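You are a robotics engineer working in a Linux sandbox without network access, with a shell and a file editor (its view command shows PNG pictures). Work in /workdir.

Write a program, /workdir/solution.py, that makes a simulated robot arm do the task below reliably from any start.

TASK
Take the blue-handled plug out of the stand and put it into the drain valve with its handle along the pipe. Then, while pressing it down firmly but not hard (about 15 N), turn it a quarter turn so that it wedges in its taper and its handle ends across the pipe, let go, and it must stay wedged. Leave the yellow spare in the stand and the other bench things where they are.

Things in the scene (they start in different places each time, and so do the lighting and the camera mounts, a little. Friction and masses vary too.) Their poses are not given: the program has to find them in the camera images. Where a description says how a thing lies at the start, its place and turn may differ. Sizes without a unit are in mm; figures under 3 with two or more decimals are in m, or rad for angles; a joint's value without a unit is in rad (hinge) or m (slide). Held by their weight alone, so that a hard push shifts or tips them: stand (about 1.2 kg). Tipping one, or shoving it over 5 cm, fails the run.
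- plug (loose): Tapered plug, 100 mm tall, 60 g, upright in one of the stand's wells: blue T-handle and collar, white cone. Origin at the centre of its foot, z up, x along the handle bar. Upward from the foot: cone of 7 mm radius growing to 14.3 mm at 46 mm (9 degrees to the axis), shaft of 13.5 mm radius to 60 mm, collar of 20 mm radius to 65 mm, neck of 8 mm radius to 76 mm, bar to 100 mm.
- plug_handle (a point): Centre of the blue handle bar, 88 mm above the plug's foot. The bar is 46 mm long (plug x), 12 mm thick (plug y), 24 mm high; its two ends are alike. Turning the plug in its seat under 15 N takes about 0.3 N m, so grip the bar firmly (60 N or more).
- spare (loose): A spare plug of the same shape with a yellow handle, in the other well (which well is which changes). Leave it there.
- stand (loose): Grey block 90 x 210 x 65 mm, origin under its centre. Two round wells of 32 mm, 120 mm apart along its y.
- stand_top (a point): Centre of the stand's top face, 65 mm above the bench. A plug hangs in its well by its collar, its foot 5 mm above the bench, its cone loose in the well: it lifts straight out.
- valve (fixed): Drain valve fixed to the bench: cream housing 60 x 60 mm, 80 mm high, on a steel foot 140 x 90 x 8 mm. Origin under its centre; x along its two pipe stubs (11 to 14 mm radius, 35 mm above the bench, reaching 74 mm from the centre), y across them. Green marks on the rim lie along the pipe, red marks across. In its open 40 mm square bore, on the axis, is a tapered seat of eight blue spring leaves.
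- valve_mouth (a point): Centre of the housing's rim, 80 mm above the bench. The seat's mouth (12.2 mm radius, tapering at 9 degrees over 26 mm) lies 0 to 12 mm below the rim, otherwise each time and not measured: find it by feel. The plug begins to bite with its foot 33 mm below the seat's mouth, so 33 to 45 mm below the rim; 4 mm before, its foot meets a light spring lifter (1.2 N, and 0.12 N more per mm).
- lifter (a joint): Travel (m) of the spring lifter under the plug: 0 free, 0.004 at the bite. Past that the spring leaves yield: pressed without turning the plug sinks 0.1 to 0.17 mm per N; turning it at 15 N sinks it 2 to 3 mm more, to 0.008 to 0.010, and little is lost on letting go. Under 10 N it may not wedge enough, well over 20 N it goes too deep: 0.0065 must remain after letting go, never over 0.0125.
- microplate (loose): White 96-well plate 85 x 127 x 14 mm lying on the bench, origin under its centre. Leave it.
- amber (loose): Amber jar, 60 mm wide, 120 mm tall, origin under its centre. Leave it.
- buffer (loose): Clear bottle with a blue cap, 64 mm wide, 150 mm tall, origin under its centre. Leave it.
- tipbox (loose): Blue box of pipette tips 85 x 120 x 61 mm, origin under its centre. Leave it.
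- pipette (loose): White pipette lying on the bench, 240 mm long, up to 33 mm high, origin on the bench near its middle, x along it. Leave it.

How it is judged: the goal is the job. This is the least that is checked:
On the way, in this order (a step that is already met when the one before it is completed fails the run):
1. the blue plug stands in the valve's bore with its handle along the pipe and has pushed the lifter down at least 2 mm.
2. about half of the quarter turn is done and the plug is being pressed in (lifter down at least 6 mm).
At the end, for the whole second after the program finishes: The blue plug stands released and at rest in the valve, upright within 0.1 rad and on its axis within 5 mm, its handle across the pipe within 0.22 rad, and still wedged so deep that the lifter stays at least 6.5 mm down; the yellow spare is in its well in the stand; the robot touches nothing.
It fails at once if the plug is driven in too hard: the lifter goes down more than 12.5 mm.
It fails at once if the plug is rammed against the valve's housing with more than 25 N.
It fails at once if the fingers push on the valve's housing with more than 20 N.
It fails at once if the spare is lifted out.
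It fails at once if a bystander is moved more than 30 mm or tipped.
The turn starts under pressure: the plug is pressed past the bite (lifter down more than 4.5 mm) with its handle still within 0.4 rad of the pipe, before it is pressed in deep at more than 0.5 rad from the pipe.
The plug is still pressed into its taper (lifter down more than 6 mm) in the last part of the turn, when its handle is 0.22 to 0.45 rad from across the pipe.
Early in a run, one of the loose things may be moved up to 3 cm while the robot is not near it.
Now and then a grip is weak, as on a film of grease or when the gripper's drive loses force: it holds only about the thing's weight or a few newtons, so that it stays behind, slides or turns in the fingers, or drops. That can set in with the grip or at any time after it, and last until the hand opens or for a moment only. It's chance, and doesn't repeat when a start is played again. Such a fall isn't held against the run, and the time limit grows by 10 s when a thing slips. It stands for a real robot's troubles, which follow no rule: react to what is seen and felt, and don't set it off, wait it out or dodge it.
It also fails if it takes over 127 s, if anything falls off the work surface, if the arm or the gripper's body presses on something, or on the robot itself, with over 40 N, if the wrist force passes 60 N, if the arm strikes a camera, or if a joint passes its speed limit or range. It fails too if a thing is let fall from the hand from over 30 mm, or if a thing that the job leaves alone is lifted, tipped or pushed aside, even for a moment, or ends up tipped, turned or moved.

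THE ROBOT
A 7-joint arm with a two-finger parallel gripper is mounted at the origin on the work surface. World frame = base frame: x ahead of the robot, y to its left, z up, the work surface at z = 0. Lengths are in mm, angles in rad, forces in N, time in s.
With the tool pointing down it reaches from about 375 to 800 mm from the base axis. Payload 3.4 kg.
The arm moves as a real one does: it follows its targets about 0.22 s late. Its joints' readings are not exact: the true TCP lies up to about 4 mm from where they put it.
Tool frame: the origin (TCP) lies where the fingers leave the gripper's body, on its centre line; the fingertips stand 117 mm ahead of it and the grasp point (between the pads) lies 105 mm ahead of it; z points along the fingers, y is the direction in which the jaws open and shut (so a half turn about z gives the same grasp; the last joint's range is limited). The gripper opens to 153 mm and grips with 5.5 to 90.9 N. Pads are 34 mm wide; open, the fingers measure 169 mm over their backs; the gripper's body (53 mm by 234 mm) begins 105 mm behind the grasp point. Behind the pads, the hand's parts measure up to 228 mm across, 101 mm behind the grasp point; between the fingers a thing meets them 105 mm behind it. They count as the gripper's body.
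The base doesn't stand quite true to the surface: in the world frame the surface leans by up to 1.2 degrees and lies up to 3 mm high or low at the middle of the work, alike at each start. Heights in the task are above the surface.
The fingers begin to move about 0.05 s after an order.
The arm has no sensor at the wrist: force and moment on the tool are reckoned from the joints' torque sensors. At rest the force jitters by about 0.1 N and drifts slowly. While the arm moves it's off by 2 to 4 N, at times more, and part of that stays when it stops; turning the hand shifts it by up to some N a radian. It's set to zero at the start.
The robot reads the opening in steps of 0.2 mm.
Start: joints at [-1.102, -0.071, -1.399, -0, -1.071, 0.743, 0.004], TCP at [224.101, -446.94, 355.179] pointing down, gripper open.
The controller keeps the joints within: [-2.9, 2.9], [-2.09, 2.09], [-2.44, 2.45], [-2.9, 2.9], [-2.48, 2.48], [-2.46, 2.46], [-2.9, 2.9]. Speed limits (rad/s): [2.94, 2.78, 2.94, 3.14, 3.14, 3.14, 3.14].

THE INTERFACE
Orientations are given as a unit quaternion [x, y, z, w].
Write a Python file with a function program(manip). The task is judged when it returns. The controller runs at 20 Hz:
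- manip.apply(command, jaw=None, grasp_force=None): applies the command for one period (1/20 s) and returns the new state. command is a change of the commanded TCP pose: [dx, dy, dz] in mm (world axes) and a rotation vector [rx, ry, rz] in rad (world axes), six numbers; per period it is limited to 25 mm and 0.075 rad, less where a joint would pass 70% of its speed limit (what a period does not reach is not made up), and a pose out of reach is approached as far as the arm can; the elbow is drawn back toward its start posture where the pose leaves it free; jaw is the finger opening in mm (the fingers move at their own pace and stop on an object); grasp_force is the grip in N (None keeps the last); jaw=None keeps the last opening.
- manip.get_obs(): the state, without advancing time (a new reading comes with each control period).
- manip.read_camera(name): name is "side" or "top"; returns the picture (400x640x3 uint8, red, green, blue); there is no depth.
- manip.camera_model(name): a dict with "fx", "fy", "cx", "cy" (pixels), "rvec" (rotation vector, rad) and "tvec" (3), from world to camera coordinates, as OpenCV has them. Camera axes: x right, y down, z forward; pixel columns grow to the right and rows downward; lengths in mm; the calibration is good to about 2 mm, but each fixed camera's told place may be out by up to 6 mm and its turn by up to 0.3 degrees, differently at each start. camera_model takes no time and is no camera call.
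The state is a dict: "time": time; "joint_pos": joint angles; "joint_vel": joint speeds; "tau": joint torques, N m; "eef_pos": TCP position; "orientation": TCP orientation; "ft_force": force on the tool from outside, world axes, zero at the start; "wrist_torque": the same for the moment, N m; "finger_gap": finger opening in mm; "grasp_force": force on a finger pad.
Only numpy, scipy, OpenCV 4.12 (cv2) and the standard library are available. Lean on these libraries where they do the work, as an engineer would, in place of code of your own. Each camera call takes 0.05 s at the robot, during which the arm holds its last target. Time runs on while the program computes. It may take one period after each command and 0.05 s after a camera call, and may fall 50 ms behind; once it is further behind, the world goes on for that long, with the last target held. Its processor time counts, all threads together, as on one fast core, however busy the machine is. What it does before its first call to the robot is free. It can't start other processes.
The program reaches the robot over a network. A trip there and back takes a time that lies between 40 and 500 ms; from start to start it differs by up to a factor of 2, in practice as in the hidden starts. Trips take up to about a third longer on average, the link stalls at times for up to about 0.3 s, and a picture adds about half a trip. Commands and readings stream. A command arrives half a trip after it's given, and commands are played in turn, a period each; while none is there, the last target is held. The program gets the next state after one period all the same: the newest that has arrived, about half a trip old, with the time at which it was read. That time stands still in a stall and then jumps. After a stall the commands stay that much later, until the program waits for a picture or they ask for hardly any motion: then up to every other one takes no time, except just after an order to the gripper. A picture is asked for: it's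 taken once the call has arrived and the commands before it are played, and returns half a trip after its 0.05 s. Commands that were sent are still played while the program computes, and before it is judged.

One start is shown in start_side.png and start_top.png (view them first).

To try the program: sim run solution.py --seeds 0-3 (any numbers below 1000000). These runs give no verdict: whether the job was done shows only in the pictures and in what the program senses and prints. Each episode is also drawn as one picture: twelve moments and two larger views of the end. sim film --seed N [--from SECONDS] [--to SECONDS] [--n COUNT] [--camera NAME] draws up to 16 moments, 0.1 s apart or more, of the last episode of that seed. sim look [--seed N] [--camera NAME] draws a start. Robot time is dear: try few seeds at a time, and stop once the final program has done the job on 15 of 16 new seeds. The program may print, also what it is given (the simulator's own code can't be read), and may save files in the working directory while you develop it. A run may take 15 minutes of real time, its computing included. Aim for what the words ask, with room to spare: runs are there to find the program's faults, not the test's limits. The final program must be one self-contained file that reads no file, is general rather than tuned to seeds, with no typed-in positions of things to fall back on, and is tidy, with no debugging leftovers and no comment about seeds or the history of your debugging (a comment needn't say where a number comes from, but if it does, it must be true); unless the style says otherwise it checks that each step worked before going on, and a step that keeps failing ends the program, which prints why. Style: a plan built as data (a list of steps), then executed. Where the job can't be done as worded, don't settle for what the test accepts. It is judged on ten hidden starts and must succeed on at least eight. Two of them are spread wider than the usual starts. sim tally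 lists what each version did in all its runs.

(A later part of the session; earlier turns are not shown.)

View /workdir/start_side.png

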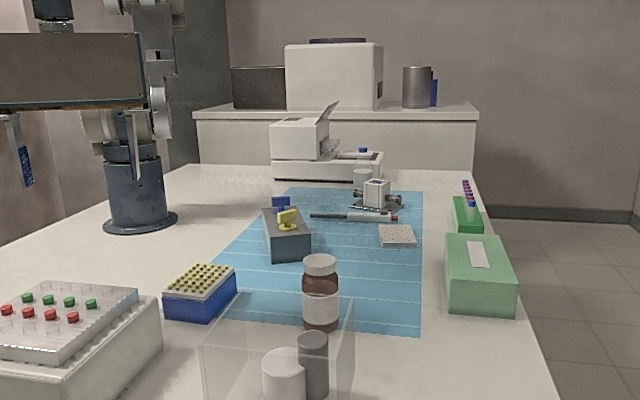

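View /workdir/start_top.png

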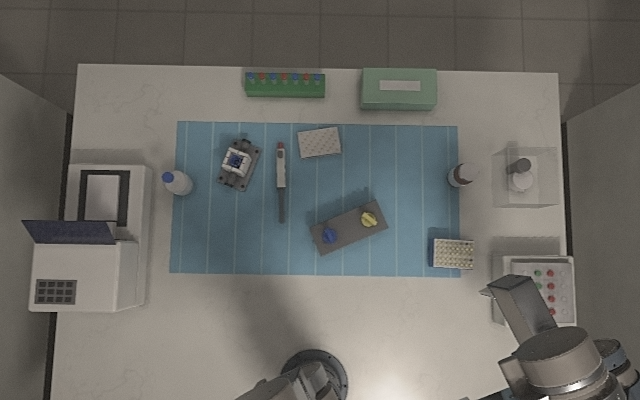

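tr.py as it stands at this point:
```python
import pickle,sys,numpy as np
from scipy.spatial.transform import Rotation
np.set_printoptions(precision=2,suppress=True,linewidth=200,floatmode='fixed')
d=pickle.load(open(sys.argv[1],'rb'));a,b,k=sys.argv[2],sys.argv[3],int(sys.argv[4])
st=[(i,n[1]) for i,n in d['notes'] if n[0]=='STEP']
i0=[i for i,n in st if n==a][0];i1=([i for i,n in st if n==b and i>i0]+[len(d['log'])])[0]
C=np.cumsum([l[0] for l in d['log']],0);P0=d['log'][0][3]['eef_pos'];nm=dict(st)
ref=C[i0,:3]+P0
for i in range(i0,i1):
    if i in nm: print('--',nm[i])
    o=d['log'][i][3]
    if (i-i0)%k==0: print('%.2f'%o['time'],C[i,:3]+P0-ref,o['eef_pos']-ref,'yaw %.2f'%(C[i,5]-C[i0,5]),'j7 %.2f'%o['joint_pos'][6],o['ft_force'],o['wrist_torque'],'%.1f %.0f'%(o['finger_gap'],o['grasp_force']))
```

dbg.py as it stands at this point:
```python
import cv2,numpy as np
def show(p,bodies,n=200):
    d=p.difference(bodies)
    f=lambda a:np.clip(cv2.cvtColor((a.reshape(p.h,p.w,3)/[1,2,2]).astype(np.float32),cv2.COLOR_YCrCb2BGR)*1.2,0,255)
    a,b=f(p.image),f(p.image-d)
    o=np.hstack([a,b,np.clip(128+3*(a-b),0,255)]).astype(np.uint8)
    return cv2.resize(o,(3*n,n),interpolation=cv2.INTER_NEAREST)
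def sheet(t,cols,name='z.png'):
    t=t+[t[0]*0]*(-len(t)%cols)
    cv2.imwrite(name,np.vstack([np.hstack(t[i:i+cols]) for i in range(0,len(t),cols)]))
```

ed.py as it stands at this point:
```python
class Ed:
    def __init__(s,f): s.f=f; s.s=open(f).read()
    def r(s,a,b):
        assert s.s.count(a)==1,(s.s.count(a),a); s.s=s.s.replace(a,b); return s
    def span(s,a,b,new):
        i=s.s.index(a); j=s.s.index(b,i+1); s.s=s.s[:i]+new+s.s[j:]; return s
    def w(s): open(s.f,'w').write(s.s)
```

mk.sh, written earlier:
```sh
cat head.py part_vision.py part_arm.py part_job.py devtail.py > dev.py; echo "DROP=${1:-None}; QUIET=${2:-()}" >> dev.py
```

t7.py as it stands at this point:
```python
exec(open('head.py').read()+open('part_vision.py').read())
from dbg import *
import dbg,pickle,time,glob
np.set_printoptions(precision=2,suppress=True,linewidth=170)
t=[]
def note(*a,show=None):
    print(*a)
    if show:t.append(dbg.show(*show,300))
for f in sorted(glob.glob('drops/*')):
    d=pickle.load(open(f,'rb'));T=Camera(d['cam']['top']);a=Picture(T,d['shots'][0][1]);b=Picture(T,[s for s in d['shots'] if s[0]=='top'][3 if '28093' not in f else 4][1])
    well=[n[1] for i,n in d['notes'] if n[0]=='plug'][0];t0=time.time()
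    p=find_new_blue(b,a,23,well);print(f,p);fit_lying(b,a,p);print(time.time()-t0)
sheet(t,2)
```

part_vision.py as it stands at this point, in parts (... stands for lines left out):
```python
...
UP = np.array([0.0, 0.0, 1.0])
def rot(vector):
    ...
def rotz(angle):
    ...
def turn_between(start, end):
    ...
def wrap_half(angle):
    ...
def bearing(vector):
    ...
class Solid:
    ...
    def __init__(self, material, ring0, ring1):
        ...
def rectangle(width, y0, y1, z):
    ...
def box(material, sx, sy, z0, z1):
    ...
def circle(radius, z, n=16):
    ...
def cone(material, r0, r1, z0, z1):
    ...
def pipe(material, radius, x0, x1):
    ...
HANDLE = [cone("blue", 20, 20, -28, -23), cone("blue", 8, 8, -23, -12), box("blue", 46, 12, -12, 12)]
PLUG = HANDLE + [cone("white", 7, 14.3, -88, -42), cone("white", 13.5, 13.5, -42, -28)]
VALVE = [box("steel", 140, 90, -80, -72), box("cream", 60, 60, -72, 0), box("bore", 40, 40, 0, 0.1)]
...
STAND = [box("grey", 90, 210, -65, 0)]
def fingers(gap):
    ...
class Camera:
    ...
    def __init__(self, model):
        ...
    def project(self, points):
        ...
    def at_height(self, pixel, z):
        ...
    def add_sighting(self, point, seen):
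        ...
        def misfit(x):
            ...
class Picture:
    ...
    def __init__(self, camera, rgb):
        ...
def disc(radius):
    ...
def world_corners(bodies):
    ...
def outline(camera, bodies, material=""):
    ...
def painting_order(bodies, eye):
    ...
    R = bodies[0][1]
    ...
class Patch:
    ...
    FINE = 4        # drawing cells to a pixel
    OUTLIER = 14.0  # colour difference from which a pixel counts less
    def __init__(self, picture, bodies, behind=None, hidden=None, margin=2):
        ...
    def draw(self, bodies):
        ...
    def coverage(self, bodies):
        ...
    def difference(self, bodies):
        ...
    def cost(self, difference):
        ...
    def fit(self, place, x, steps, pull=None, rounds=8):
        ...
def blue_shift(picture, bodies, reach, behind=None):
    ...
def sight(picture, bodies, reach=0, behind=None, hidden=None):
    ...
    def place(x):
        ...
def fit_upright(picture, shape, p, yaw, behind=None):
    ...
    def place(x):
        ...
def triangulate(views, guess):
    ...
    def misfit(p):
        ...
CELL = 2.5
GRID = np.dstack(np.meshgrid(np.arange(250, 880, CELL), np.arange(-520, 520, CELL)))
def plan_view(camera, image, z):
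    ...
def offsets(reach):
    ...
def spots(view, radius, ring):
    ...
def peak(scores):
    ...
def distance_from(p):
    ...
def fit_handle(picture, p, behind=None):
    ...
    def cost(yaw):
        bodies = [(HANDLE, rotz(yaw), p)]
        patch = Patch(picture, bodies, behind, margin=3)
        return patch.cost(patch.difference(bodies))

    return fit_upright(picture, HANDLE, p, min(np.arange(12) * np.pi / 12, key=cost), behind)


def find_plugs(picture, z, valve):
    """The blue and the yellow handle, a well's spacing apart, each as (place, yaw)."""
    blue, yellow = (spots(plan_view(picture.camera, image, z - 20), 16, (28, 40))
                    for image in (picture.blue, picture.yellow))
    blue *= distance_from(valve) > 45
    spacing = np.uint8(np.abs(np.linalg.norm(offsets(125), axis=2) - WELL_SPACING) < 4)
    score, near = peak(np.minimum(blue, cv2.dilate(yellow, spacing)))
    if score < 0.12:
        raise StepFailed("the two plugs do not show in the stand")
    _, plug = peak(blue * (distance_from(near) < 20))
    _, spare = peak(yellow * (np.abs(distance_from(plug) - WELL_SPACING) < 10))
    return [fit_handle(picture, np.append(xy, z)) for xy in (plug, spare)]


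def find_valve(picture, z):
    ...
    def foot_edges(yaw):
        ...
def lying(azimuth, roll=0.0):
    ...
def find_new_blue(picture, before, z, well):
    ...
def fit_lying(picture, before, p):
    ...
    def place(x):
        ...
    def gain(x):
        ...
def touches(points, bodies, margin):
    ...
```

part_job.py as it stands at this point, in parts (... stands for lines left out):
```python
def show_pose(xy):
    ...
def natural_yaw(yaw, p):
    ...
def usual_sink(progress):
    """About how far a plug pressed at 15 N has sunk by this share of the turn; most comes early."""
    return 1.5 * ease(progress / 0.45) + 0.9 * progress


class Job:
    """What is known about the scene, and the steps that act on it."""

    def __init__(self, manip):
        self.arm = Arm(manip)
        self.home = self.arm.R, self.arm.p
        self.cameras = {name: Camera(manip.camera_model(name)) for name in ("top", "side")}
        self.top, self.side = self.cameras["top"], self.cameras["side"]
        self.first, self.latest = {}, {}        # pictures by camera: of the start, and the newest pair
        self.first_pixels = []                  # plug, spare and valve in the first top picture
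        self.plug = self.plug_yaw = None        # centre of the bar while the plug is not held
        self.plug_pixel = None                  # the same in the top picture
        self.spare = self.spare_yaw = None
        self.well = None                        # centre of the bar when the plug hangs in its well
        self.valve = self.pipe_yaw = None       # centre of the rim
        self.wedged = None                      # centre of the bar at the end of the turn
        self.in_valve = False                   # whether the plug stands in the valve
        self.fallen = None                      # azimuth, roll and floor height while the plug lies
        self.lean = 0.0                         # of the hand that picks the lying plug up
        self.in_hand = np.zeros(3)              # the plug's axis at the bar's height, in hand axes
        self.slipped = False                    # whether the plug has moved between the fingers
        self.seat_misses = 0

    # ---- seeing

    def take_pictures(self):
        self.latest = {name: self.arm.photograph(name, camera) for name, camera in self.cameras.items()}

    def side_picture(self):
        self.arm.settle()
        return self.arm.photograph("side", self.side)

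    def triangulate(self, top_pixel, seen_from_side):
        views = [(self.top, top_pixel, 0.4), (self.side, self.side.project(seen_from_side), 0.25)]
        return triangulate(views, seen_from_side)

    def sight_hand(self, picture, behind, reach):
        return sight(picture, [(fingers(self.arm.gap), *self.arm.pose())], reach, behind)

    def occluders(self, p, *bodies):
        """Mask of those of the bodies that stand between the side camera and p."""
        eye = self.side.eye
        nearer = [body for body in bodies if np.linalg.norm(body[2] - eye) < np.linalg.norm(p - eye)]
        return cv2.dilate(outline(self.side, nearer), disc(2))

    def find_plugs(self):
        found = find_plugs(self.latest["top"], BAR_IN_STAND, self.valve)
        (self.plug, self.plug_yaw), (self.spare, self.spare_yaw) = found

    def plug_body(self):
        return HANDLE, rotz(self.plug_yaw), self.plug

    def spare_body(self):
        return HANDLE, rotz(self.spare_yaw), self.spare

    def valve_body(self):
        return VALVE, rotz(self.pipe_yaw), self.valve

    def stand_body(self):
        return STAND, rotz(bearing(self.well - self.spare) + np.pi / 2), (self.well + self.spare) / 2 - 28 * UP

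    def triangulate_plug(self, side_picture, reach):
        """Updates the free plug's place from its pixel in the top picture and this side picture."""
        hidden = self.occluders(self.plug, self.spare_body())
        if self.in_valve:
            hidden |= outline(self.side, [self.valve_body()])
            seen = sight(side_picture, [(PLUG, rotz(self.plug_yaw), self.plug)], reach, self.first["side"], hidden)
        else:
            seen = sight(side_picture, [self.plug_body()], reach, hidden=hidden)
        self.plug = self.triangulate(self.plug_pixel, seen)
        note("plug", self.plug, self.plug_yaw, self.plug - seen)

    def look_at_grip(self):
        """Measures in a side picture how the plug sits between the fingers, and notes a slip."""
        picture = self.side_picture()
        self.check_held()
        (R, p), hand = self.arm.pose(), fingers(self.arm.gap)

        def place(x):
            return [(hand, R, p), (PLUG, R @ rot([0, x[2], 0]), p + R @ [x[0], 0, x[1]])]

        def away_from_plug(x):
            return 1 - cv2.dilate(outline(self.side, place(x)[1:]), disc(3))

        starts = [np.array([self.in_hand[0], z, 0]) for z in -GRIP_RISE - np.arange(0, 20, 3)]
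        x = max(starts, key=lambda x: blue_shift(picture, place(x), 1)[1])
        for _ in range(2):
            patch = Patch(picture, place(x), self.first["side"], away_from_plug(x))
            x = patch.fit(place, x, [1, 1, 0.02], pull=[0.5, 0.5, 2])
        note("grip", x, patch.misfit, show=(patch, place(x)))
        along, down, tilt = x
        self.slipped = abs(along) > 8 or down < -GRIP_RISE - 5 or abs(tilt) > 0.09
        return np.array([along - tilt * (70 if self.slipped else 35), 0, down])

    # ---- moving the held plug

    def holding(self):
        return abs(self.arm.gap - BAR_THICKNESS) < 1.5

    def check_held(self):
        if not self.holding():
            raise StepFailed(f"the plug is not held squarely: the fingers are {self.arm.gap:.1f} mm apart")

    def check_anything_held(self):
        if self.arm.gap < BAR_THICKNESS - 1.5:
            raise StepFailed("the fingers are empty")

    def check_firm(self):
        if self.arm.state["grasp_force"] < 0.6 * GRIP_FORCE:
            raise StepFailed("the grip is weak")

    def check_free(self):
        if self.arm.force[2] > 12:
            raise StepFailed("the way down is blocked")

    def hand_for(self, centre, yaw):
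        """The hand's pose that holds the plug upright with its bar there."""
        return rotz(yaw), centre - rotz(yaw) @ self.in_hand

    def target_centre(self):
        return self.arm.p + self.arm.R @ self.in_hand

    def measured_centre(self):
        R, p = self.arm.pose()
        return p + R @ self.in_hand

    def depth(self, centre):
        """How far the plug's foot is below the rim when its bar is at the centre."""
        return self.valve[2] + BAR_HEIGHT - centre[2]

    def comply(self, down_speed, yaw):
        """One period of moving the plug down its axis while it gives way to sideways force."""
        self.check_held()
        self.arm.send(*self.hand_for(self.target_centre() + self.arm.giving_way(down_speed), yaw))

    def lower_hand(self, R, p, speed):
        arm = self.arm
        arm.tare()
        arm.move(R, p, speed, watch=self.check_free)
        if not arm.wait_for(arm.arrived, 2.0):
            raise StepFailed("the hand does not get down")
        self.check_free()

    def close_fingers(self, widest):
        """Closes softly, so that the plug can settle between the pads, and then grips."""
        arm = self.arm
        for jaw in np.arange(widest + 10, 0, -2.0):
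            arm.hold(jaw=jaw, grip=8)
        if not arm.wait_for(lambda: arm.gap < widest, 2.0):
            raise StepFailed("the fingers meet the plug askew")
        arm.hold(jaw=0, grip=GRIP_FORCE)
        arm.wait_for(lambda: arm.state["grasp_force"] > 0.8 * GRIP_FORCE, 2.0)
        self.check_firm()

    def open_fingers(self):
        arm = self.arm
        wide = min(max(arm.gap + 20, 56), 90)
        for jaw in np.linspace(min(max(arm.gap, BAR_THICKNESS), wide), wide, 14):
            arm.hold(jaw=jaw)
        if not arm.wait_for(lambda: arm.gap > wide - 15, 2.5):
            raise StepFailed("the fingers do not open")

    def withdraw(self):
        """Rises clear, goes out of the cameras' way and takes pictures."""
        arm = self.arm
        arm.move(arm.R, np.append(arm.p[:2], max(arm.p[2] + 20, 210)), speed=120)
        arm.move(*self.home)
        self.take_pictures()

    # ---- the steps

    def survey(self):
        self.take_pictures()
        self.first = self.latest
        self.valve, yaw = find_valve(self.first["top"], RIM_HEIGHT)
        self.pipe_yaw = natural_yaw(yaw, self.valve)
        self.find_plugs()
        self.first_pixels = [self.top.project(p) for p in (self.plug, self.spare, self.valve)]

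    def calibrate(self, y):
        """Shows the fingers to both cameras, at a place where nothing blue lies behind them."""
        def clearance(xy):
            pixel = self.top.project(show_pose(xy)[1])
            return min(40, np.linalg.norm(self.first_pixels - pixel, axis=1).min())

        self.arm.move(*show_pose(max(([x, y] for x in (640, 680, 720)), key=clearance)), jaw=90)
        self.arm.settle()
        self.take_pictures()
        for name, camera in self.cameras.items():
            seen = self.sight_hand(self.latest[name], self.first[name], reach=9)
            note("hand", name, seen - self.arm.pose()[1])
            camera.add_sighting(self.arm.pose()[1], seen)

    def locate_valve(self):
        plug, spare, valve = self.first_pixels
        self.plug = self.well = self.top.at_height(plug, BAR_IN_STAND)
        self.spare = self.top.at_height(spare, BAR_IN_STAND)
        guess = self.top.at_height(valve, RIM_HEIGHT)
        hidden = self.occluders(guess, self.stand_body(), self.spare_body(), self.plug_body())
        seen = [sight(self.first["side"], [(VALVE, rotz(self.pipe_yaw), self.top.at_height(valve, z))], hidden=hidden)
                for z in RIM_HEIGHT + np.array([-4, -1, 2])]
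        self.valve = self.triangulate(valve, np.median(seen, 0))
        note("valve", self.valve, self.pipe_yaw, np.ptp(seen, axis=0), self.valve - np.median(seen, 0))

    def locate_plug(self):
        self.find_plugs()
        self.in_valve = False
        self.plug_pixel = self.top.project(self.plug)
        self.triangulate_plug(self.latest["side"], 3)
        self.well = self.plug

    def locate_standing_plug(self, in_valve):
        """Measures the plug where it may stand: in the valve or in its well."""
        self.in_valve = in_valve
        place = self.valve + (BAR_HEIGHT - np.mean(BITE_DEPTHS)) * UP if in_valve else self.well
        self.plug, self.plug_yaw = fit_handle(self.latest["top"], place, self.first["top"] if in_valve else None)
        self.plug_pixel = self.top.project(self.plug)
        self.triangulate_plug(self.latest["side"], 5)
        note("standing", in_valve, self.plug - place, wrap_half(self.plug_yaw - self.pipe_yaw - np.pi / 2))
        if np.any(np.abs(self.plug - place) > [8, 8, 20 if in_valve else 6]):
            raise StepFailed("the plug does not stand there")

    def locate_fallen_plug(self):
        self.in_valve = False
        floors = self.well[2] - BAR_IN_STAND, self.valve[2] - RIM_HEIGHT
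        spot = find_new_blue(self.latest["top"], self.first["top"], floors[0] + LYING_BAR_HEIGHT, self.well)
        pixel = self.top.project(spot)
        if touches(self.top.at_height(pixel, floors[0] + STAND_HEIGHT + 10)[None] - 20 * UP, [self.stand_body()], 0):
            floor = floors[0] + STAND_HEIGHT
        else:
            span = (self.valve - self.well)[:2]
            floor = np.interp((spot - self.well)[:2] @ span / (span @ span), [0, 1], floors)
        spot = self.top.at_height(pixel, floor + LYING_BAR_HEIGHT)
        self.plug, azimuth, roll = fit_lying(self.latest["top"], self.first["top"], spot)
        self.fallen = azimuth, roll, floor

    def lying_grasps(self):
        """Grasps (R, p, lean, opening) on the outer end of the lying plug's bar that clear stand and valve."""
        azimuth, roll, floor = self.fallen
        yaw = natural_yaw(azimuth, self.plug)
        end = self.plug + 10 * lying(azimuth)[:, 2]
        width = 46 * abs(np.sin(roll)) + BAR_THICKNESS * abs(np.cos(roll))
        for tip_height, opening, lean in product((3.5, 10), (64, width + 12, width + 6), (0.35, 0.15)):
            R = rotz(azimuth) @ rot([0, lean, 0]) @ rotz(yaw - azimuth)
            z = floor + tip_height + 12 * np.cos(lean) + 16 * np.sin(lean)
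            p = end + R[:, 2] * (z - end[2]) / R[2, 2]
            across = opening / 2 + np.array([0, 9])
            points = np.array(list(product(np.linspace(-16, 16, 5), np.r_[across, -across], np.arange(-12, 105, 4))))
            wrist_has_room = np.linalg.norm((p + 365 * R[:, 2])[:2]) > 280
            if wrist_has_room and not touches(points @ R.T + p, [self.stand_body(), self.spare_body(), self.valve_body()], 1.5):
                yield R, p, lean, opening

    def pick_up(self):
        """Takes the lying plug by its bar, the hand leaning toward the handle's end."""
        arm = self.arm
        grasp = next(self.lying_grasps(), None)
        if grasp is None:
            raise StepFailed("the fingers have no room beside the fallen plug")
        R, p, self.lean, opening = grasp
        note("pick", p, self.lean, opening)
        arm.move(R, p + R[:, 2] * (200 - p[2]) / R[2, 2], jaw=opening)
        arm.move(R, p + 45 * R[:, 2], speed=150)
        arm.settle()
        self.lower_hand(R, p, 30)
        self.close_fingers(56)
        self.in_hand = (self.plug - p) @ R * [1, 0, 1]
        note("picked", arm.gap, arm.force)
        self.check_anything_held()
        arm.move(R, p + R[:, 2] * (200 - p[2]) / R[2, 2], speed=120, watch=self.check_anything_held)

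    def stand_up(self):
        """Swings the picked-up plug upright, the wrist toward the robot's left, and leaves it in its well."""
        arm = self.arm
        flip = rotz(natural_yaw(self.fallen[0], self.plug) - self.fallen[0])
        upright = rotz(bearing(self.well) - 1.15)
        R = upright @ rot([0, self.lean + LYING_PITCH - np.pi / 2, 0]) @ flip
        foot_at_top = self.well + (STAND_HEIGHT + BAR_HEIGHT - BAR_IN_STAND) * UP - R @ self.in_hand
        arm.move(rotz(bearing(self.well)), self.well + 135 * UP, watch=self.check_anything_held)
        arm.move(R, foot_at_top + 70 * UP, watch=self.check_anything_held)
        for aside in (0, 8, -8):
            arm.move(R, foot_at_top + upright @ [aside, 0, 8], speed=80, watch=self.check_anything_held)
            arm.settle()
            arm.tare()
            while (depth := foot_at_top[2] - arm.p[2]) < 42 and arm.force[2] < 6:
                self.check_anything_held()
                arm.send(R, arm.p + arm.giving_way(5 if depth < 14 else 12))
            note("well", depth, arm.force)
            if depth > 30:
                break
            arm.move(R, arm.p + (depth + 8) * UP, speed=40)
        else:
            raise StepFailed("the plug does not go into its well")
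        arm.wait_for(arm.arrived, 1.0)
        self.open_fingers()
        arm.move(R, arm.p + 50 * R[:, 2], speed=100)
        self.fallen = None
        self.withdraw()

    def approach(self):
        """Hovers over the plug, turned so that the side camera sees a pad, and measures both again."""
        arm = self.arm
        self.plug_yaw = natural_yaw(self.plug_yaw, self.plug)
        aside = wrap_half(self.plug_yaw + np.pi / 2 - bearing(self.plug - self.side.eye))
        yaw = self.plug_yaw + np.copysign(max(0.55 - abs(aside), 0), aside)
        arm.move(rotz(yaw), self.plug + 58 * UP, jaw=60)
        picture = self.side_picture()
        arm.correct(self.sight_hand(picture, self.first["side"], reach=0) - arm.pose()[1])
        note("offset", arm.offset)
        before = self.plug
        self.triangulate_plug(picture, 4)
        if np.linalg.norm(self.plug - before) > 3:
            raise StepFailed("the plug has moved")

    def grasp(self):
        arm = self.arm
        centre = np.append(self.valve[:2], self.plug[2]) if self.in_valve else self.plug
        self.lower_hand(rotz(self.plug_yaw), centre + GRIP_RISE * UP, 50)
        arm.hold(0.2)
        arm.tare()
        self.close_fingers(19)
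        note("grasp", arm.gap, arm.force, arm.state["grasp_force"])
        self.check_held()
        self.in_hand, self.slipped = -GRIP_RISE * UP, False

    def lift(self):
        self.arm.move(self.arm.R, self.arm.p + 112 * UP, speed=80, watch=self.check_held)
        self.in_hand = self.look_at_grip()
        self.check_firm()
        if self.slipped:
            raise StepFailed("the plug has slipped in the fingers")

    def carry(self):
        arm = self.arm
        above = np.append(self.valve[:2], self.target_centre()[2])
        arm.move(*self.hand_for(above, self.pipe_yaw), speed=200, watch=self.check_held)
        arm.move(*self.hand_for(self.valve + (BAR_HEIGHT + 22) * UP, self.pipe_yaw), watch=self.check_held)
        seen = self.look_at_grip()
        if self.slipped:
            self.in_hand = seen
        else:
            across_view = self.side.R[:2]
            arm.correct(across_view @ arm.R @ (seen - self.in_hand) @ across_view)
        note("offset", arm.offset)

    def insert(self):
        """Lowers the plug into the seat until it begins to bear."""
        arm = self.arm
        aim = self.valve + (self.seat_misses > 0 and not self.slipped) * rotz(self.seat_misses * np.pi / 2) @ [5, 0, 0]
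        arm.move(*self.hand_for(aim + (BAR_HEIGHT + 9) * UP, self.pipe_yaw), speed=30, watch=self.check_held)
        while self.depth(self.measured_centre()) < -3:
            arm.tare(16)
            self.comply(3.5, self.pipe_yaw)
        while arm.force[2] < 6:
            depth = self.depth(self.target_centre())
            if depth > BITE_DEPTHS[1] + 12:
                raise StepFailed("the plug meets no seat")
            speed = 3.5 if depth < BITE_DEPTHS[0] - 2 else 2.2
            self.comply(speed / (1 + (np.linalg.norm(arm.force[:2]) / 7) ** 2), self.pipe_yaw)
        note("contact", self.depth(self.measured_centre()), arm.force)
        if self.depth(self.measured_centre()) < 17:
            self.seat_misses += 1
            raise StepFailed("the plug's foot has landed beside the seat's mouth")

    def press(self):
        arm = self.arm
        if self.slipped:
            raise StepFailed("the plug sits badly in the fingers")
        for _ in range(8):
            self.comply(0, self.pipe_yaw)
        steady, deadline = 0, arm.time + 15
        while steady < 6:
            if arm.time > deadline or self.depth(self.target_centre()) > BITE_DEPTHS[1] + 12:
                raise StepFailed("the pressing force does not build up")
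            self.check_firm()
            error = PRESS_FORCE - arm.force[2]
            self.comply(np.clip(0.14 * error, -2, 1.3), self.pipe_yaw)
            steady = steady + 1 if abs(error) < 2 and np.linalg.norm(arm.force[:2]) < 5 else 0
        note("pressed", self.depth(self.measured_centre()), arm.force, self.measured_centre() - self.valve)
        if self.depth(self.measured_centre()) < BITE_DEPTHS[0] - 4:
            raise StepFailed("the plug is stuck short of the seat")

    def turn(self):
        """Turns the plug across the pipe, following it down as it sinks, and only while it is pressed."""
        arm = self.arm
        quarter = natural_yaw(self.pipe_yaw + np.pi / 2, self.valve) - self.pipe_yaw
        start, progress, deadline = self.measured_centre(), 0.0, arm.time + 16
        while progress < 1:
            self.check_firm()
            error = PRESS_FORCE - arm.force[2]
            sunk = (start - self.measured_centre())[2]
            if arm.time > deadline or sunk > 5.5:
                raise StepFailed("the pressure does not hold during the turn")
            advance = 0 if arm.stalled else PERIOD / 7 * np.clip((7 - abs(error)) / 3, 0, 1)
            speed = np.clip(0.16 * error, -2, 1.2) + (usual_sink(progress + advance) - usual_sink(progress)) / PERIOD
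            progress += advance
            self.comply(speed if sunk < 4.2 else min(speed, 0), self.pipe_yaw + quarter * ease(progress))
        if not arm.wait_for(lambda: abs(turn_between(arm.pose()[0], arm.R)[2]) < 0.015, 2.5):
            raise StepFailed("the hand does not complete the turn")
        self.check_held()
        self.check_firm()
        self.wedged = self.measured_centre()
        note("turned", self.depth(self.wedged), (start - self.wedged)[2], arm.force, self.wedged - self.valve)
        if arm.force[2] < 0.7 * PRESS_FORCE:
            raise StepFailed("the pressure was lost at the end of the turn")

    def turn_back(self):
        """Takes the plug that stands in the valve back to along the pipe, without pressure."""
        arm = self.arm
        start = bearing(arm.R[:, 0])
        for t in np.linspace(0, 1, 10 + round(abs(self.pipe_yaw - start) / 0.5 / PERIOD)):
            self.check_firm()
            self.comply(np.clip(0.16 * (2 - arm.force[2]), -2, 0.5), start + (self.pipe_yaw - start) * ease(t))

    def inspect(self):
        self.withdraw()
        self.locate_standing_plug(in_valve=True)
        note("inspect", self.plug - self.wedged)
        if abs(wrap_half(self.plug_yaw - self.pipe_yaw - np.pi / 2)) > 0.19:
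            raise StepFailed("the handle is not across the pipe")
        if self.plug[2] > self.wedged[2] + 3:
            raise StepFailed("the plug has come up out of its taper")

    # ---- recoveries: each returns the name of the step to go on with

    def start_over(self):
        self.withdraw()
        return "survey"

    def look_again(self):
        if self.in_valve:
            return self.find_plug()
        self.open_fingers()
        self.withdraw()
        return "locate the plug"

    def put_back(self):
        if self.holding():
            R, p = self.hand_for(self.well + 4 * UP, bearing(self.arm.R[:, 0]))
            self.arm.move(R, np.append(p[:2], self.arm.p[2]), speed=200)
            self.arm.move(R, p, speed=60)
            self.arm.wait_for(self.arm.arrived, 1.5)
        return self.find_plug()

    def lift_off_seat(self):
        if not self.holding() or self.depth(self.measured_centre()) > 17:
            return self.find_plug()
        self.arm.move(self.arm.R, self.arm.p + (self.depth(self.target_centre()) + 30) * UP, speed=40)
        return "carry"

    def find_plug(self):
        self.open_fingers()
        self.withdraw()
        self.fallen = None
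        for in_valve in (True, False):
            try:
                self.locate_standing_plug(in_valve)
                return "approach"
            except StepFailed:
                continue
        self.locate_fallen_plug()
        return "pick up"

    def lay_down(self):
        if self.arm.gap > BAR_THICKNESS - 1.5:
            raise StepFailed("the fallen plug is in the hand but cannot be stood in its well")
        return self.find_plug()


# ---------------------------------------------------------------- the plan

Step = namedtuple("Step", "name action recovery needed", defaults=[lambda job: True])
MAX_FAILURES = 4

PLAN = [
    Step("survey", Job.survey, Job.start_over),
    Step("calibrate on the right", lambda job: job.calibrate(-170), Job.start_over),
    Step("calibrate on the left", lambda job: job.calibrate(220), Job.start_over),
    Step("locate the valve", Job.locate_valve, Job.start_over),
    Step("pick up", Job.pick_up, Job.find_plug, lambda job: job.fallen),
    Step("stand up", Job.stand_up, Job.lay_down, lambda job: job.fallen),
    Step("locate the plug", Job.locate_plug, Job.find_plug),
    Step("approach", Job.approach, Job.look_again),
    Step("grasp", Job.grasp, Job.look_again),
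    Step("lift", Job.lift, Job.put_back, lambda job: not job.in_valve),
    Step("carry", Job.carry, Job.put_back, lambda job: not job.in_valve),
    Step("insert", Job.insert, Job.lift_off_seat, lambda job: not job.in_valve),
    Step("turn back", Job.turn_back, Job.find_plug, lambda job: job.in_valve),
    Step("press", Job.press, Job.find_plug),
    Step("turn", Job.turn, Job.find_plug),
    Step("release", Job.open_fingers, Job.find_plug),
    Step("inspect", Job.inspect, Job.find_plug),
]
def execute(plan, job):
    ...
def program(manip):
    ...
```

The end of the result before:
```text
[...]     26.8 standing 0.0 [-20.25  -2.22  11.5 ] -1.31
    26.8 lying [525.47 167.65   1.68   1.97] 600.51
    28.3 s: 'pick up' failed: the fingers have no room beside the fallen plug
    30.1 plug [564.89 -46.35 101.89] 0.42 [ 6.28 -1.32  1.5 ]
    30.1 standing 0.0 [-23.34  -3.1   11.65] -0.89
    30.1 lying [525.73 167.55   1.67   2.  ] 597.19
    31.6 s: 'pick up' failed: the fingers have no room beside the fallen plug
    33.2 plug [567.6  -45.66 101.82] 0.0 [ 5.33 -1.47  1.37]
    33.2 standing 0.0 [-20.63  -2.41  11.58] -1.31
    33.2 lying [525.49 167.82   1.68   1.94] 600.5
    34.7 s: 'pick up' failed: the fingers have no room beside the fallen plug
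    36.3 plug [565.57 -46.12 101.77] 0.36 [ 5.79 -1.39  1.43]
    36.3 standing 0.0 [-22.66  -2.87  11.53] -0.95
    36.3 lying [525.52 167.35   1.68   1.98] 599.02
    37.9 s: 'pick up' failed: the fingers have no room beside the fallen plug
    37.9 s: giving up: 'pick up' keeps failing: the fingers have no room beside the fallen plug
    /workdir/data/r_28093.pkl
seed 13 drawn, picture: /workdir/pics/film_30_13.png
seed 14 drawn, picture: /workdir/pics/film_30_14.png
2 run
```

```bash
cd /workdir; sim film --seed 13 --from 44 --to 70 --n 16 --camera side; python3 tr.py data/r_1069.pkl turn release 10; python3 - <<'E'
import pickle,numpy as np
from dbg import *
d=pickle.load(open(f'data/r_28093.pkl','rb'));a,b=d['shots'][-2][1],d['shots'][-1][1]
cv2.imwrite('z.png',cv2.resize(np.hstack([a[140:260,200:360,::-1],b[160:280,270:430,::-1]]),None,fx=5,fy=5,interpolation=cv2.INTER_CUBIC))
E
```

View /workdir/z.png

```text
picture: /workdir/pics/part_0_13.png
-- turn
105.97 [0.00 0.00 0.00] [ 0.10 -0.34  1.27] yaw 0.00 j7 0.09 [ 1.45  0.05 14.87] [ 0.56  0.04 -0.27] 11.8 80
106.46 [-0.01 -0.01 -0.25] [ 0.10 -0.33  1.20] yaw 0.03 j7 0.09 [ 1.29 -0.18 15.60] [ 0.52  0.03 -0.27] 11.8 80
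106.97 [-0.01 -0.07 -0.59] [ 0.10 -0.32  0.99] yaw 0.10 j7 0.07 [ 0.91 -0.80 15.63] [ 0.59  0.03 -0.42] 11.8 80
107.47 [-0.02 -0.15 -1.02] [ 0.08 -0.31  0.62] yaw 0.20 j7 0.01 [ 0.16  1.04 15.26] [ 1.01  0.12 -0.40] 11.8 80
107.97 [-0.01 -0.17 -1.47] [ 0.03 -0.26  0.24] yaw 0.33 j7 -0.08 [-0.45  2.57 14.50] [ 1.49  0.41 -0.45] 11.8 80
108.46 [ 0.00 -0.09 -1.84] [-0.03 -0.12 -0.14] yaw 0.47 j7 -0.19 [ 0.69  3.75 16.29] [ 1.78  0.37 -0.51] 11.8 80
108.96 [ 0.07  0.02 -2.05] [-0.12  0.04 -0.52] yaw 0.63 j7 -0.33 [ 0.51  3.07 16.14] [ 1.97  0.62 -0.76] 11.8 80
109.47 [ 0.14  0.15 -2.09] [-0.24  0.26 -0.85] yaw 0.80 j7 -0.49 [-0.57  4.61 16.69] [ 2.22  0.67 -0.64] 11.8 80
109.97 [ 0.24  0.34 -2.14] [-0.37  0.45 -1.08] yaw 0.97 j7 -0.66 [-0.56  4.00 16.74] [ 2.41  0.96 -0.86] 11.8 80
110.47 [ 0.27  0.57 -2.16] [-0.51  0.64 -1.31] yaw 1.13 j7 -0.83 [-1.78  4.91 16.97] [ 2.30  1.57 -0.87] 11.8 80
110.97 [ 0.24  0.87 -2.11] [-0.69  0.81 -1.51] yaw 1.27 j7 -0.99 [-1.91  3.70 16.93] [ 2.30  1.72 -0.97] 11.8 80
111.47 [ 0.21  1.15 -2.16] [-0.89  0.97 -1.64] yaw 1.40 j7 -1.14 [-1.70  3.40 15.93] [ 2.02  1.82 -1.00] 11.8 80
111.96 [ 0.15  1.43 -2.22] [-1.06  1.10 -1.73] yaw 1.49 j7 -1.27 [-1.00  1.59 16.26] [ 1.64  1.91 -1.10] 11.8 80
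112.47 [ 0.08  1.58 -2.29] [-1.21  1.21 -1.80] yaw 1.55 j7 -1.37 [-0.34  0.45 15.58] [ 1.04  1.99 -1.21] 11.8 80
112.97 [-0.04  1.67 -2.40] [-1.31  1.27 -1.84] yaw 1.57 j7 -1.45 [-1.52 -0.21 15.04] [ 0.88  2.08 -1.04] 11.8 80
```

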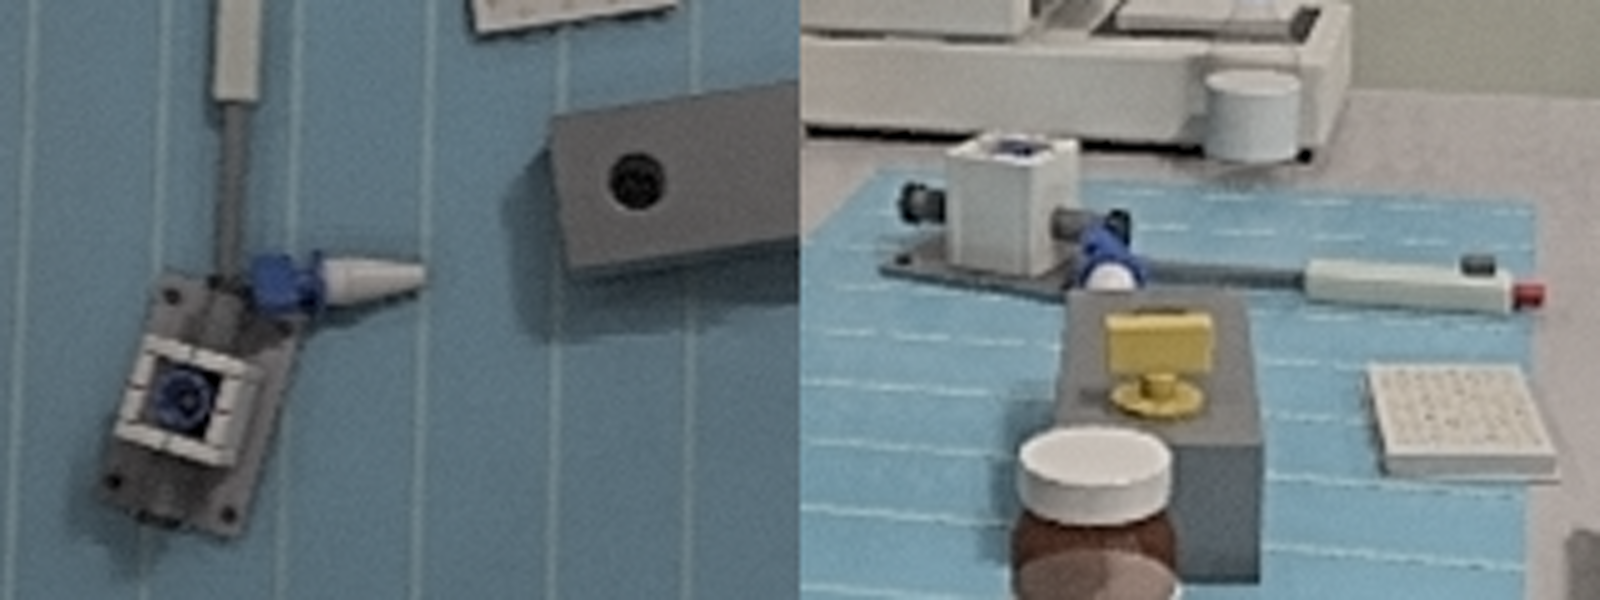

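View /workdir/pics/part_0_13.png

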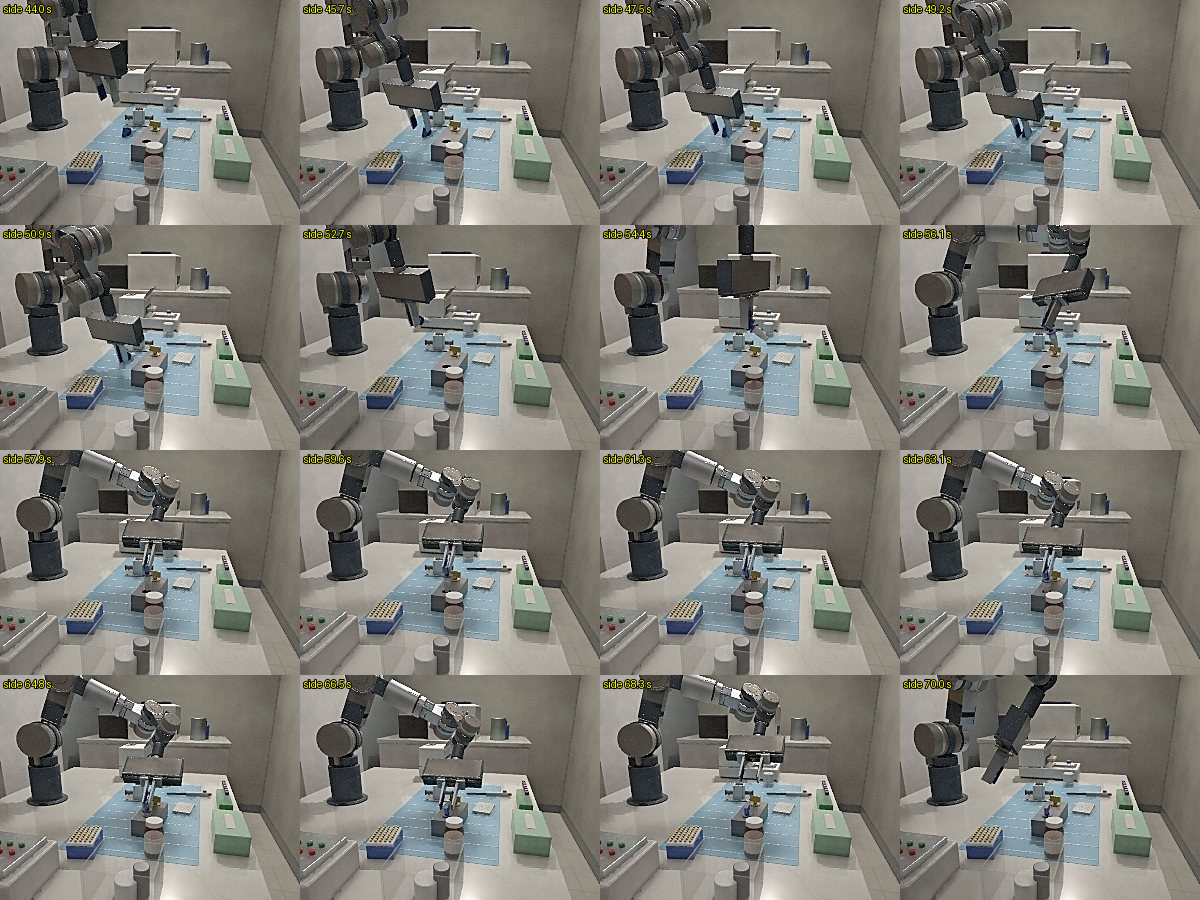

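```bash
cd /workdir; python3 - <<'E'
from ed import Ed
e=Ed('part_vision.py')
e.r("def find_plugs(picture, z, valve):","def find_plugs(picture, z, where):")
e.r('''"""The blue and the yellow handle, a well's spacing apart, each as (place, yaw)."""''','''"""The blue handle, within the mask, and the yellow one a well's spacing away, each as (place, yaw)."""''')
e.r("blue *= distance_from(valve) > 45","blue *= where")
e.w()
e=Ed('part_job.py')
e.r('''    def find_plugs(self):
        found = find_plugs(self.latest["top"], BAR_IN_STAND, self.valve)
''','''    def find_plugs(self, where):
        found = find_plugs(self.latest["top"], BAR_IN_STAND, where & (distance_from(self.valve) > 45))
''')
e.r("self.valve)\n        self.find_plugs()","self.valve)\n        self.find_plugs(where=True)")
e.span("    def locate_plug(self)","    def locate_fallen",'''    def locate_plug_in_stand(self):
        self.in_valve = False
        self.find_plugs(where=distance_from(self.well) < 45)
        self.plug_pixel = self.top.project(self.plug)
        self.triangulate_plug(self.latest["side"], 3)
        self.spare[2] = self.plug[2]
        self.well = self.plug

    def locate_plug_in_valve(self):
        self.in_valve = True
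        place = self.valve + (BAR_HEIGHT - np.mean(BITE_DEPTHS)) * UP
        self.plug, self.plug_yaw = fit_handle(self.latest["top"], place, self.first["top"])
        self.plug_pixel = self.top.project(self.plug)
        self.triangulate_plug(self.latest["side"], 5)
        if np.any(np.abs(self.plug - place) > [8, 8, 20]):
            raise StepFailed("the plug does not stand in the valve")

''')
e.r("self.locate_standing_plug(in_valve=True)","self.locate_plug_in_valve()")
e.r('''note("inspect", self.plug - self.wedged)''','''note("inspect", self.plug - self.wedged, self.plug - self.valve, wrap_half(self.plug_yaw - self.pipe_yaw - np.pi / 2))''')
e.r("self.wedged[2] + 3:","self.wedged[2] + 2.5:")
e.span("    def look_again","    def put_back","")
e.r('''        for in_valve in (True, False):
            try:
                self.locate_standing_plug(in_valve)
''','''        for locate in (self.locate_plug_in_stand, self.locate_plug_in_valve):
            try:
                locate()
''')
e.r('Job.locate_plug, Job.find_plug','Job.locate_plug_in_stand, Job.find_plug').r('Job.approach, Job.look_again','Job.approach, Job.find_plug').r('Job.grasp, Job.look_again','Job.grasp, Job.find_plug')
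e.r("112 * UP","122 * UP")
e.r("if arm.time > deadline or sunk > 5.5:","if arm.time > deadline or (sunk > 4.2 and error > 5):")
e.r('''        starts = [np.array''','''        # A shift or tilt along the bar does not show when the camera looks along it.
        shown = max((R[:, 0] @ self.side.R[0]) ** 2, 0.02)
        starts = [np.array''')
e.r("pull=[0.5, 0.5, 2])","pull=[0.5 / shown ** 2, 0.5, 2 / shown ** 2])")
e.w()
E
sh mk.sh None "('hand','blue','plug')"; sim run dev.py --seeds 16-21
```

```text
seed 16: ran (55.92 s, 1.08 s of it while the program computed)
  peaks (forces smoothed over 0.04 s; joint_speed as a share of its limit): {'wrist_N': 15.85, 'joint_speed': 0.34}
  printed:
    8.1 valve [536.86 201.78  77.46] -0.2 [0.42 2.47 0.67] [-0.34  0.57 -0.19]
    12.5 offset [ 0.72 -0.24 -1.37]
    16.3 grasp 11.78 [ 0.28 -0.22 -1.29] 79.98
    18.4 grip [-0.59 -3.12 -0.02] 0.36
    22.6 grip [ 2.51 -2.84  0.01] 0.21
    22.6 offset [ 2.55  0.21 -1.36]
    38.5 contact 33.38 [-1.96 -0.55  6.23]
    41.1 pressed 34.46 [-2.26 -0.58 13.32] [-1.38  1.07 53.54]
    48.3 turned 37.32 2.86 [-0.08 -1.39 14.3 ] [-0.53 -0.1  50.68]
    53.1 inspect [ 0.28  0.6  -1.79] [-0.25  0.5  48.89] -0.08
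    54.3 s: the plug is wedged in the valve with its handle across the pipe
    /workdir/data/r_9593.pkl
seed 17: ran (61.67 s, 1.01 s of it while the program computed)
  peaks (forces smoothed over 0.04 s; joint_speed as a share of its limit): {'wrist_N': 16.42, 'joint_speed': 0.24}
  printed:
    9.1 valve [546.31 195.87  77.81] -0.16 [0.9  2.17 0.91] [-0.61  0.35 -0.18]
    14.2 offset [ 0.39 -0.   -0.27]
    18.6 grasp 11.78 [-0.69  0.46  1.34] 79.96
    20.9 grip [-1.16 -2.85  0.02] 0.39
    25.2 grip [-1.86 -4.23 -0.01] 0.29
    25.2 offset [ 0.71 -0.32 -1.56]
    43.1 contact 39.28 [-4.81  0.93  6.12]
    46.1 pressed 40.43 [-3.46 -1.55 13.46] [-1.15 -0.58 47.57]
    53.5 turned 43.41 2.98 [-1.85 -1.29 15.56] [-1.69 -0.1  44.59]
    58.4 inspect [ 2.41 -0.94  1.56] [ 0.72 -1.03 46.15] -0.07
    60.0 s: the plug is wedged in the valve with its handle across the pipe
    /workdir/data/r_1407.pkl
seed 18: ran (64.75 s, 0.97 s of it while the program computed)
  peaks (forces smoothed over 0.04 s; joint_speed as a share of its limit): {'wrist_N': 15.5, 'joint_speed': 0.23}
  printed:
    9.4 valve [583.85 193.93  79.4 ] 0.25 [0.5  2.37 1.33] [-0.58 -0.28 -0.06]
    14.4 offset [ 1.28  0.   -0.78]
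    18.7 grasp 11.78 [ 0.3  -0.6   4.22] 79.92
    21.0 grip [-0.59 -2.83  0.01] 0.45
    25.4 grip [ 0.42 -2.48  0.  ] 0.25
    25.4 offset [ 2.62  0.38 -0.44]
    46.2 contact 44.52 [-0.17  3.11  6.01]
    48.8 pressed 45.62 [-1.31  1.13 13.66] [ 0.05  1.53 42.38]
    56.2 turned 48.64 3.02 [ 1.22  0.84 14.83] [ 0.77  1.31 39.36]
    61.5 inspect [-1.82 -0.68 -1.58] [-1.05  0.63 37.78] 0.08
    63.1 s: the plug is wedged in the valve with its handle across the pipe
    /workdir/data/r_7963.pkl
seed 19: ran (56.15 s, 0.99 s of it while the program computed)
  peaks (forces smoothed over 0.04 s; joint_speed as a share of its limit): {'wrist_N': 15.08, 'joint_speed': 0.38}
  printed:
    8.0 valve [585.66 163.61  78.76] -0.33 [0.15 2.22 0.68] [-0.28 -0.   -0.06]
    11.9 offset [ 1.07  0.06 -0.65]
    15.6 grasp 11.78 [ 0.19 -0.03  1.21] 79.98
    17.7 grip [ 0.57 -3.61  0.  ] 0.33
    20.7 grip [ 2.33 -2.38 -0.  ] 0.29
    20.7 offset [2.54 0.66 0.23]
    38.7 contact 38.28 [1.01 3.71 6.1 ]
    41.4 pressed 39.34 [-0.48  1.39 13.33] [ 0.29  2.36 48.66]
    48.6 turned 42.29 2.95 [-0.28 -2.07 14.52] [ 0.81  1.88 45.71]
    53.4 inspect [-1.89 -0.16 -1.13] [-1.08  1.71 44.58] -0.03
    54.6 s: the plug is wedged in the valve with its handle across the pipe
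    /workdir/data/r_19790.pkl
seed 20: ran (53.15 s, 0.88 s of it while the program computed)
  peaks (forces smoothed over 0.04 s; joint_speed as a share of its limit): {'wrist_N': 14.03, 'joint_speed': 0.25}
  printed:
    7.8 valve [474.94 210.64  79.2 ] 0.15 [0.56 2.35 0.77] [-0.56 -0.19 -0.04]
    11.9 offset [ 0.72 -0.07 -0.77]
    15.6 grasp 11.78 [-0.09 -0.1   3.73] 79.94
    17.7 grip [-0.55 -3.25 -0.01] 0.39
    21.3 grip [ 1.03 -3.27  0.01] 0.41
    21.3 offset [ 1.54  0.09 -0.8 ]
    35.8 contact 32.95 [-4.05  0.59  6.12]
    38.3 pressed 34.1 [-3.25 -0.79 13.42] [-0.97  0.36 53.9 ]
    45.5 turned 36.84 2.74 [ 0.84 -1.67 15.91] [-0.61  0.   51.16]
    50.4 inspect [ 0.98 -0.09 -1.91] [ 0.37 -0.09 49.24] 0.01
    51.6 s: the plug is wedged in the valve with its handle across the pipe
    /workdir/data/r_31873.pkl
seed 21: ran (58.31 s, 1.06 s of it while the program computed)
  peaks (forces smoothed over 0.04 s; joint_speed as a share of its limit): {'wrist_N': 15.12, 'joint_speed': 0.26}
  printed:
    9.2 valve [608.18 126.32  77.28] -0.59 [0.34 1.92 0.67] [-0.16  0.53 -0.17]
    14.5 offset [ 0.61 -0.18 -1.04]
    18.9 grasp 11.78 [ 0.34 -0.8   0.06] 79.96
    21.3 grip [ 0.37 -2.87  0.03] 0.42
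    25.0 grip [-0.67 -3.11 -0.01] 0.39
    25.0 offset [ 0.74 -0.23 -1.3 ]
    38.9 contact 30.87 [-0.36 -5.01  6.01]
    42.8 pressed 34.58 [-2.33 -1.82 14.15] [-0.12 -1.3  53.42]
    50.2 turned 37.51 2.93 [-2.99  2.44 15.06] [-0.52  0.15 50.49]
    55.0 inspect [-0.75 -1.93 -0.13] [-1.27 -1.78 50.36] -0.02
    56.6 s: the plug is wedged in the valve with its handle across the pipe
    /workdir/data/r_13104.pkl
seed 16 drawn, picture: /workdir/pics/film_36_16.png
seed 17 drawn, picture: /workdir/pics/film_36_17.png
seed 18 drawn, picture: /workdir/pics/film_36_18.png
seed 19 drawn, picture: /workdir/pics/film_36_19.png
seed 20 drawn, picture: /workdir/pics/film_36_20.png
seed 21 drawn, picture: /workdir/pics/film_36_21.png
6 run
```

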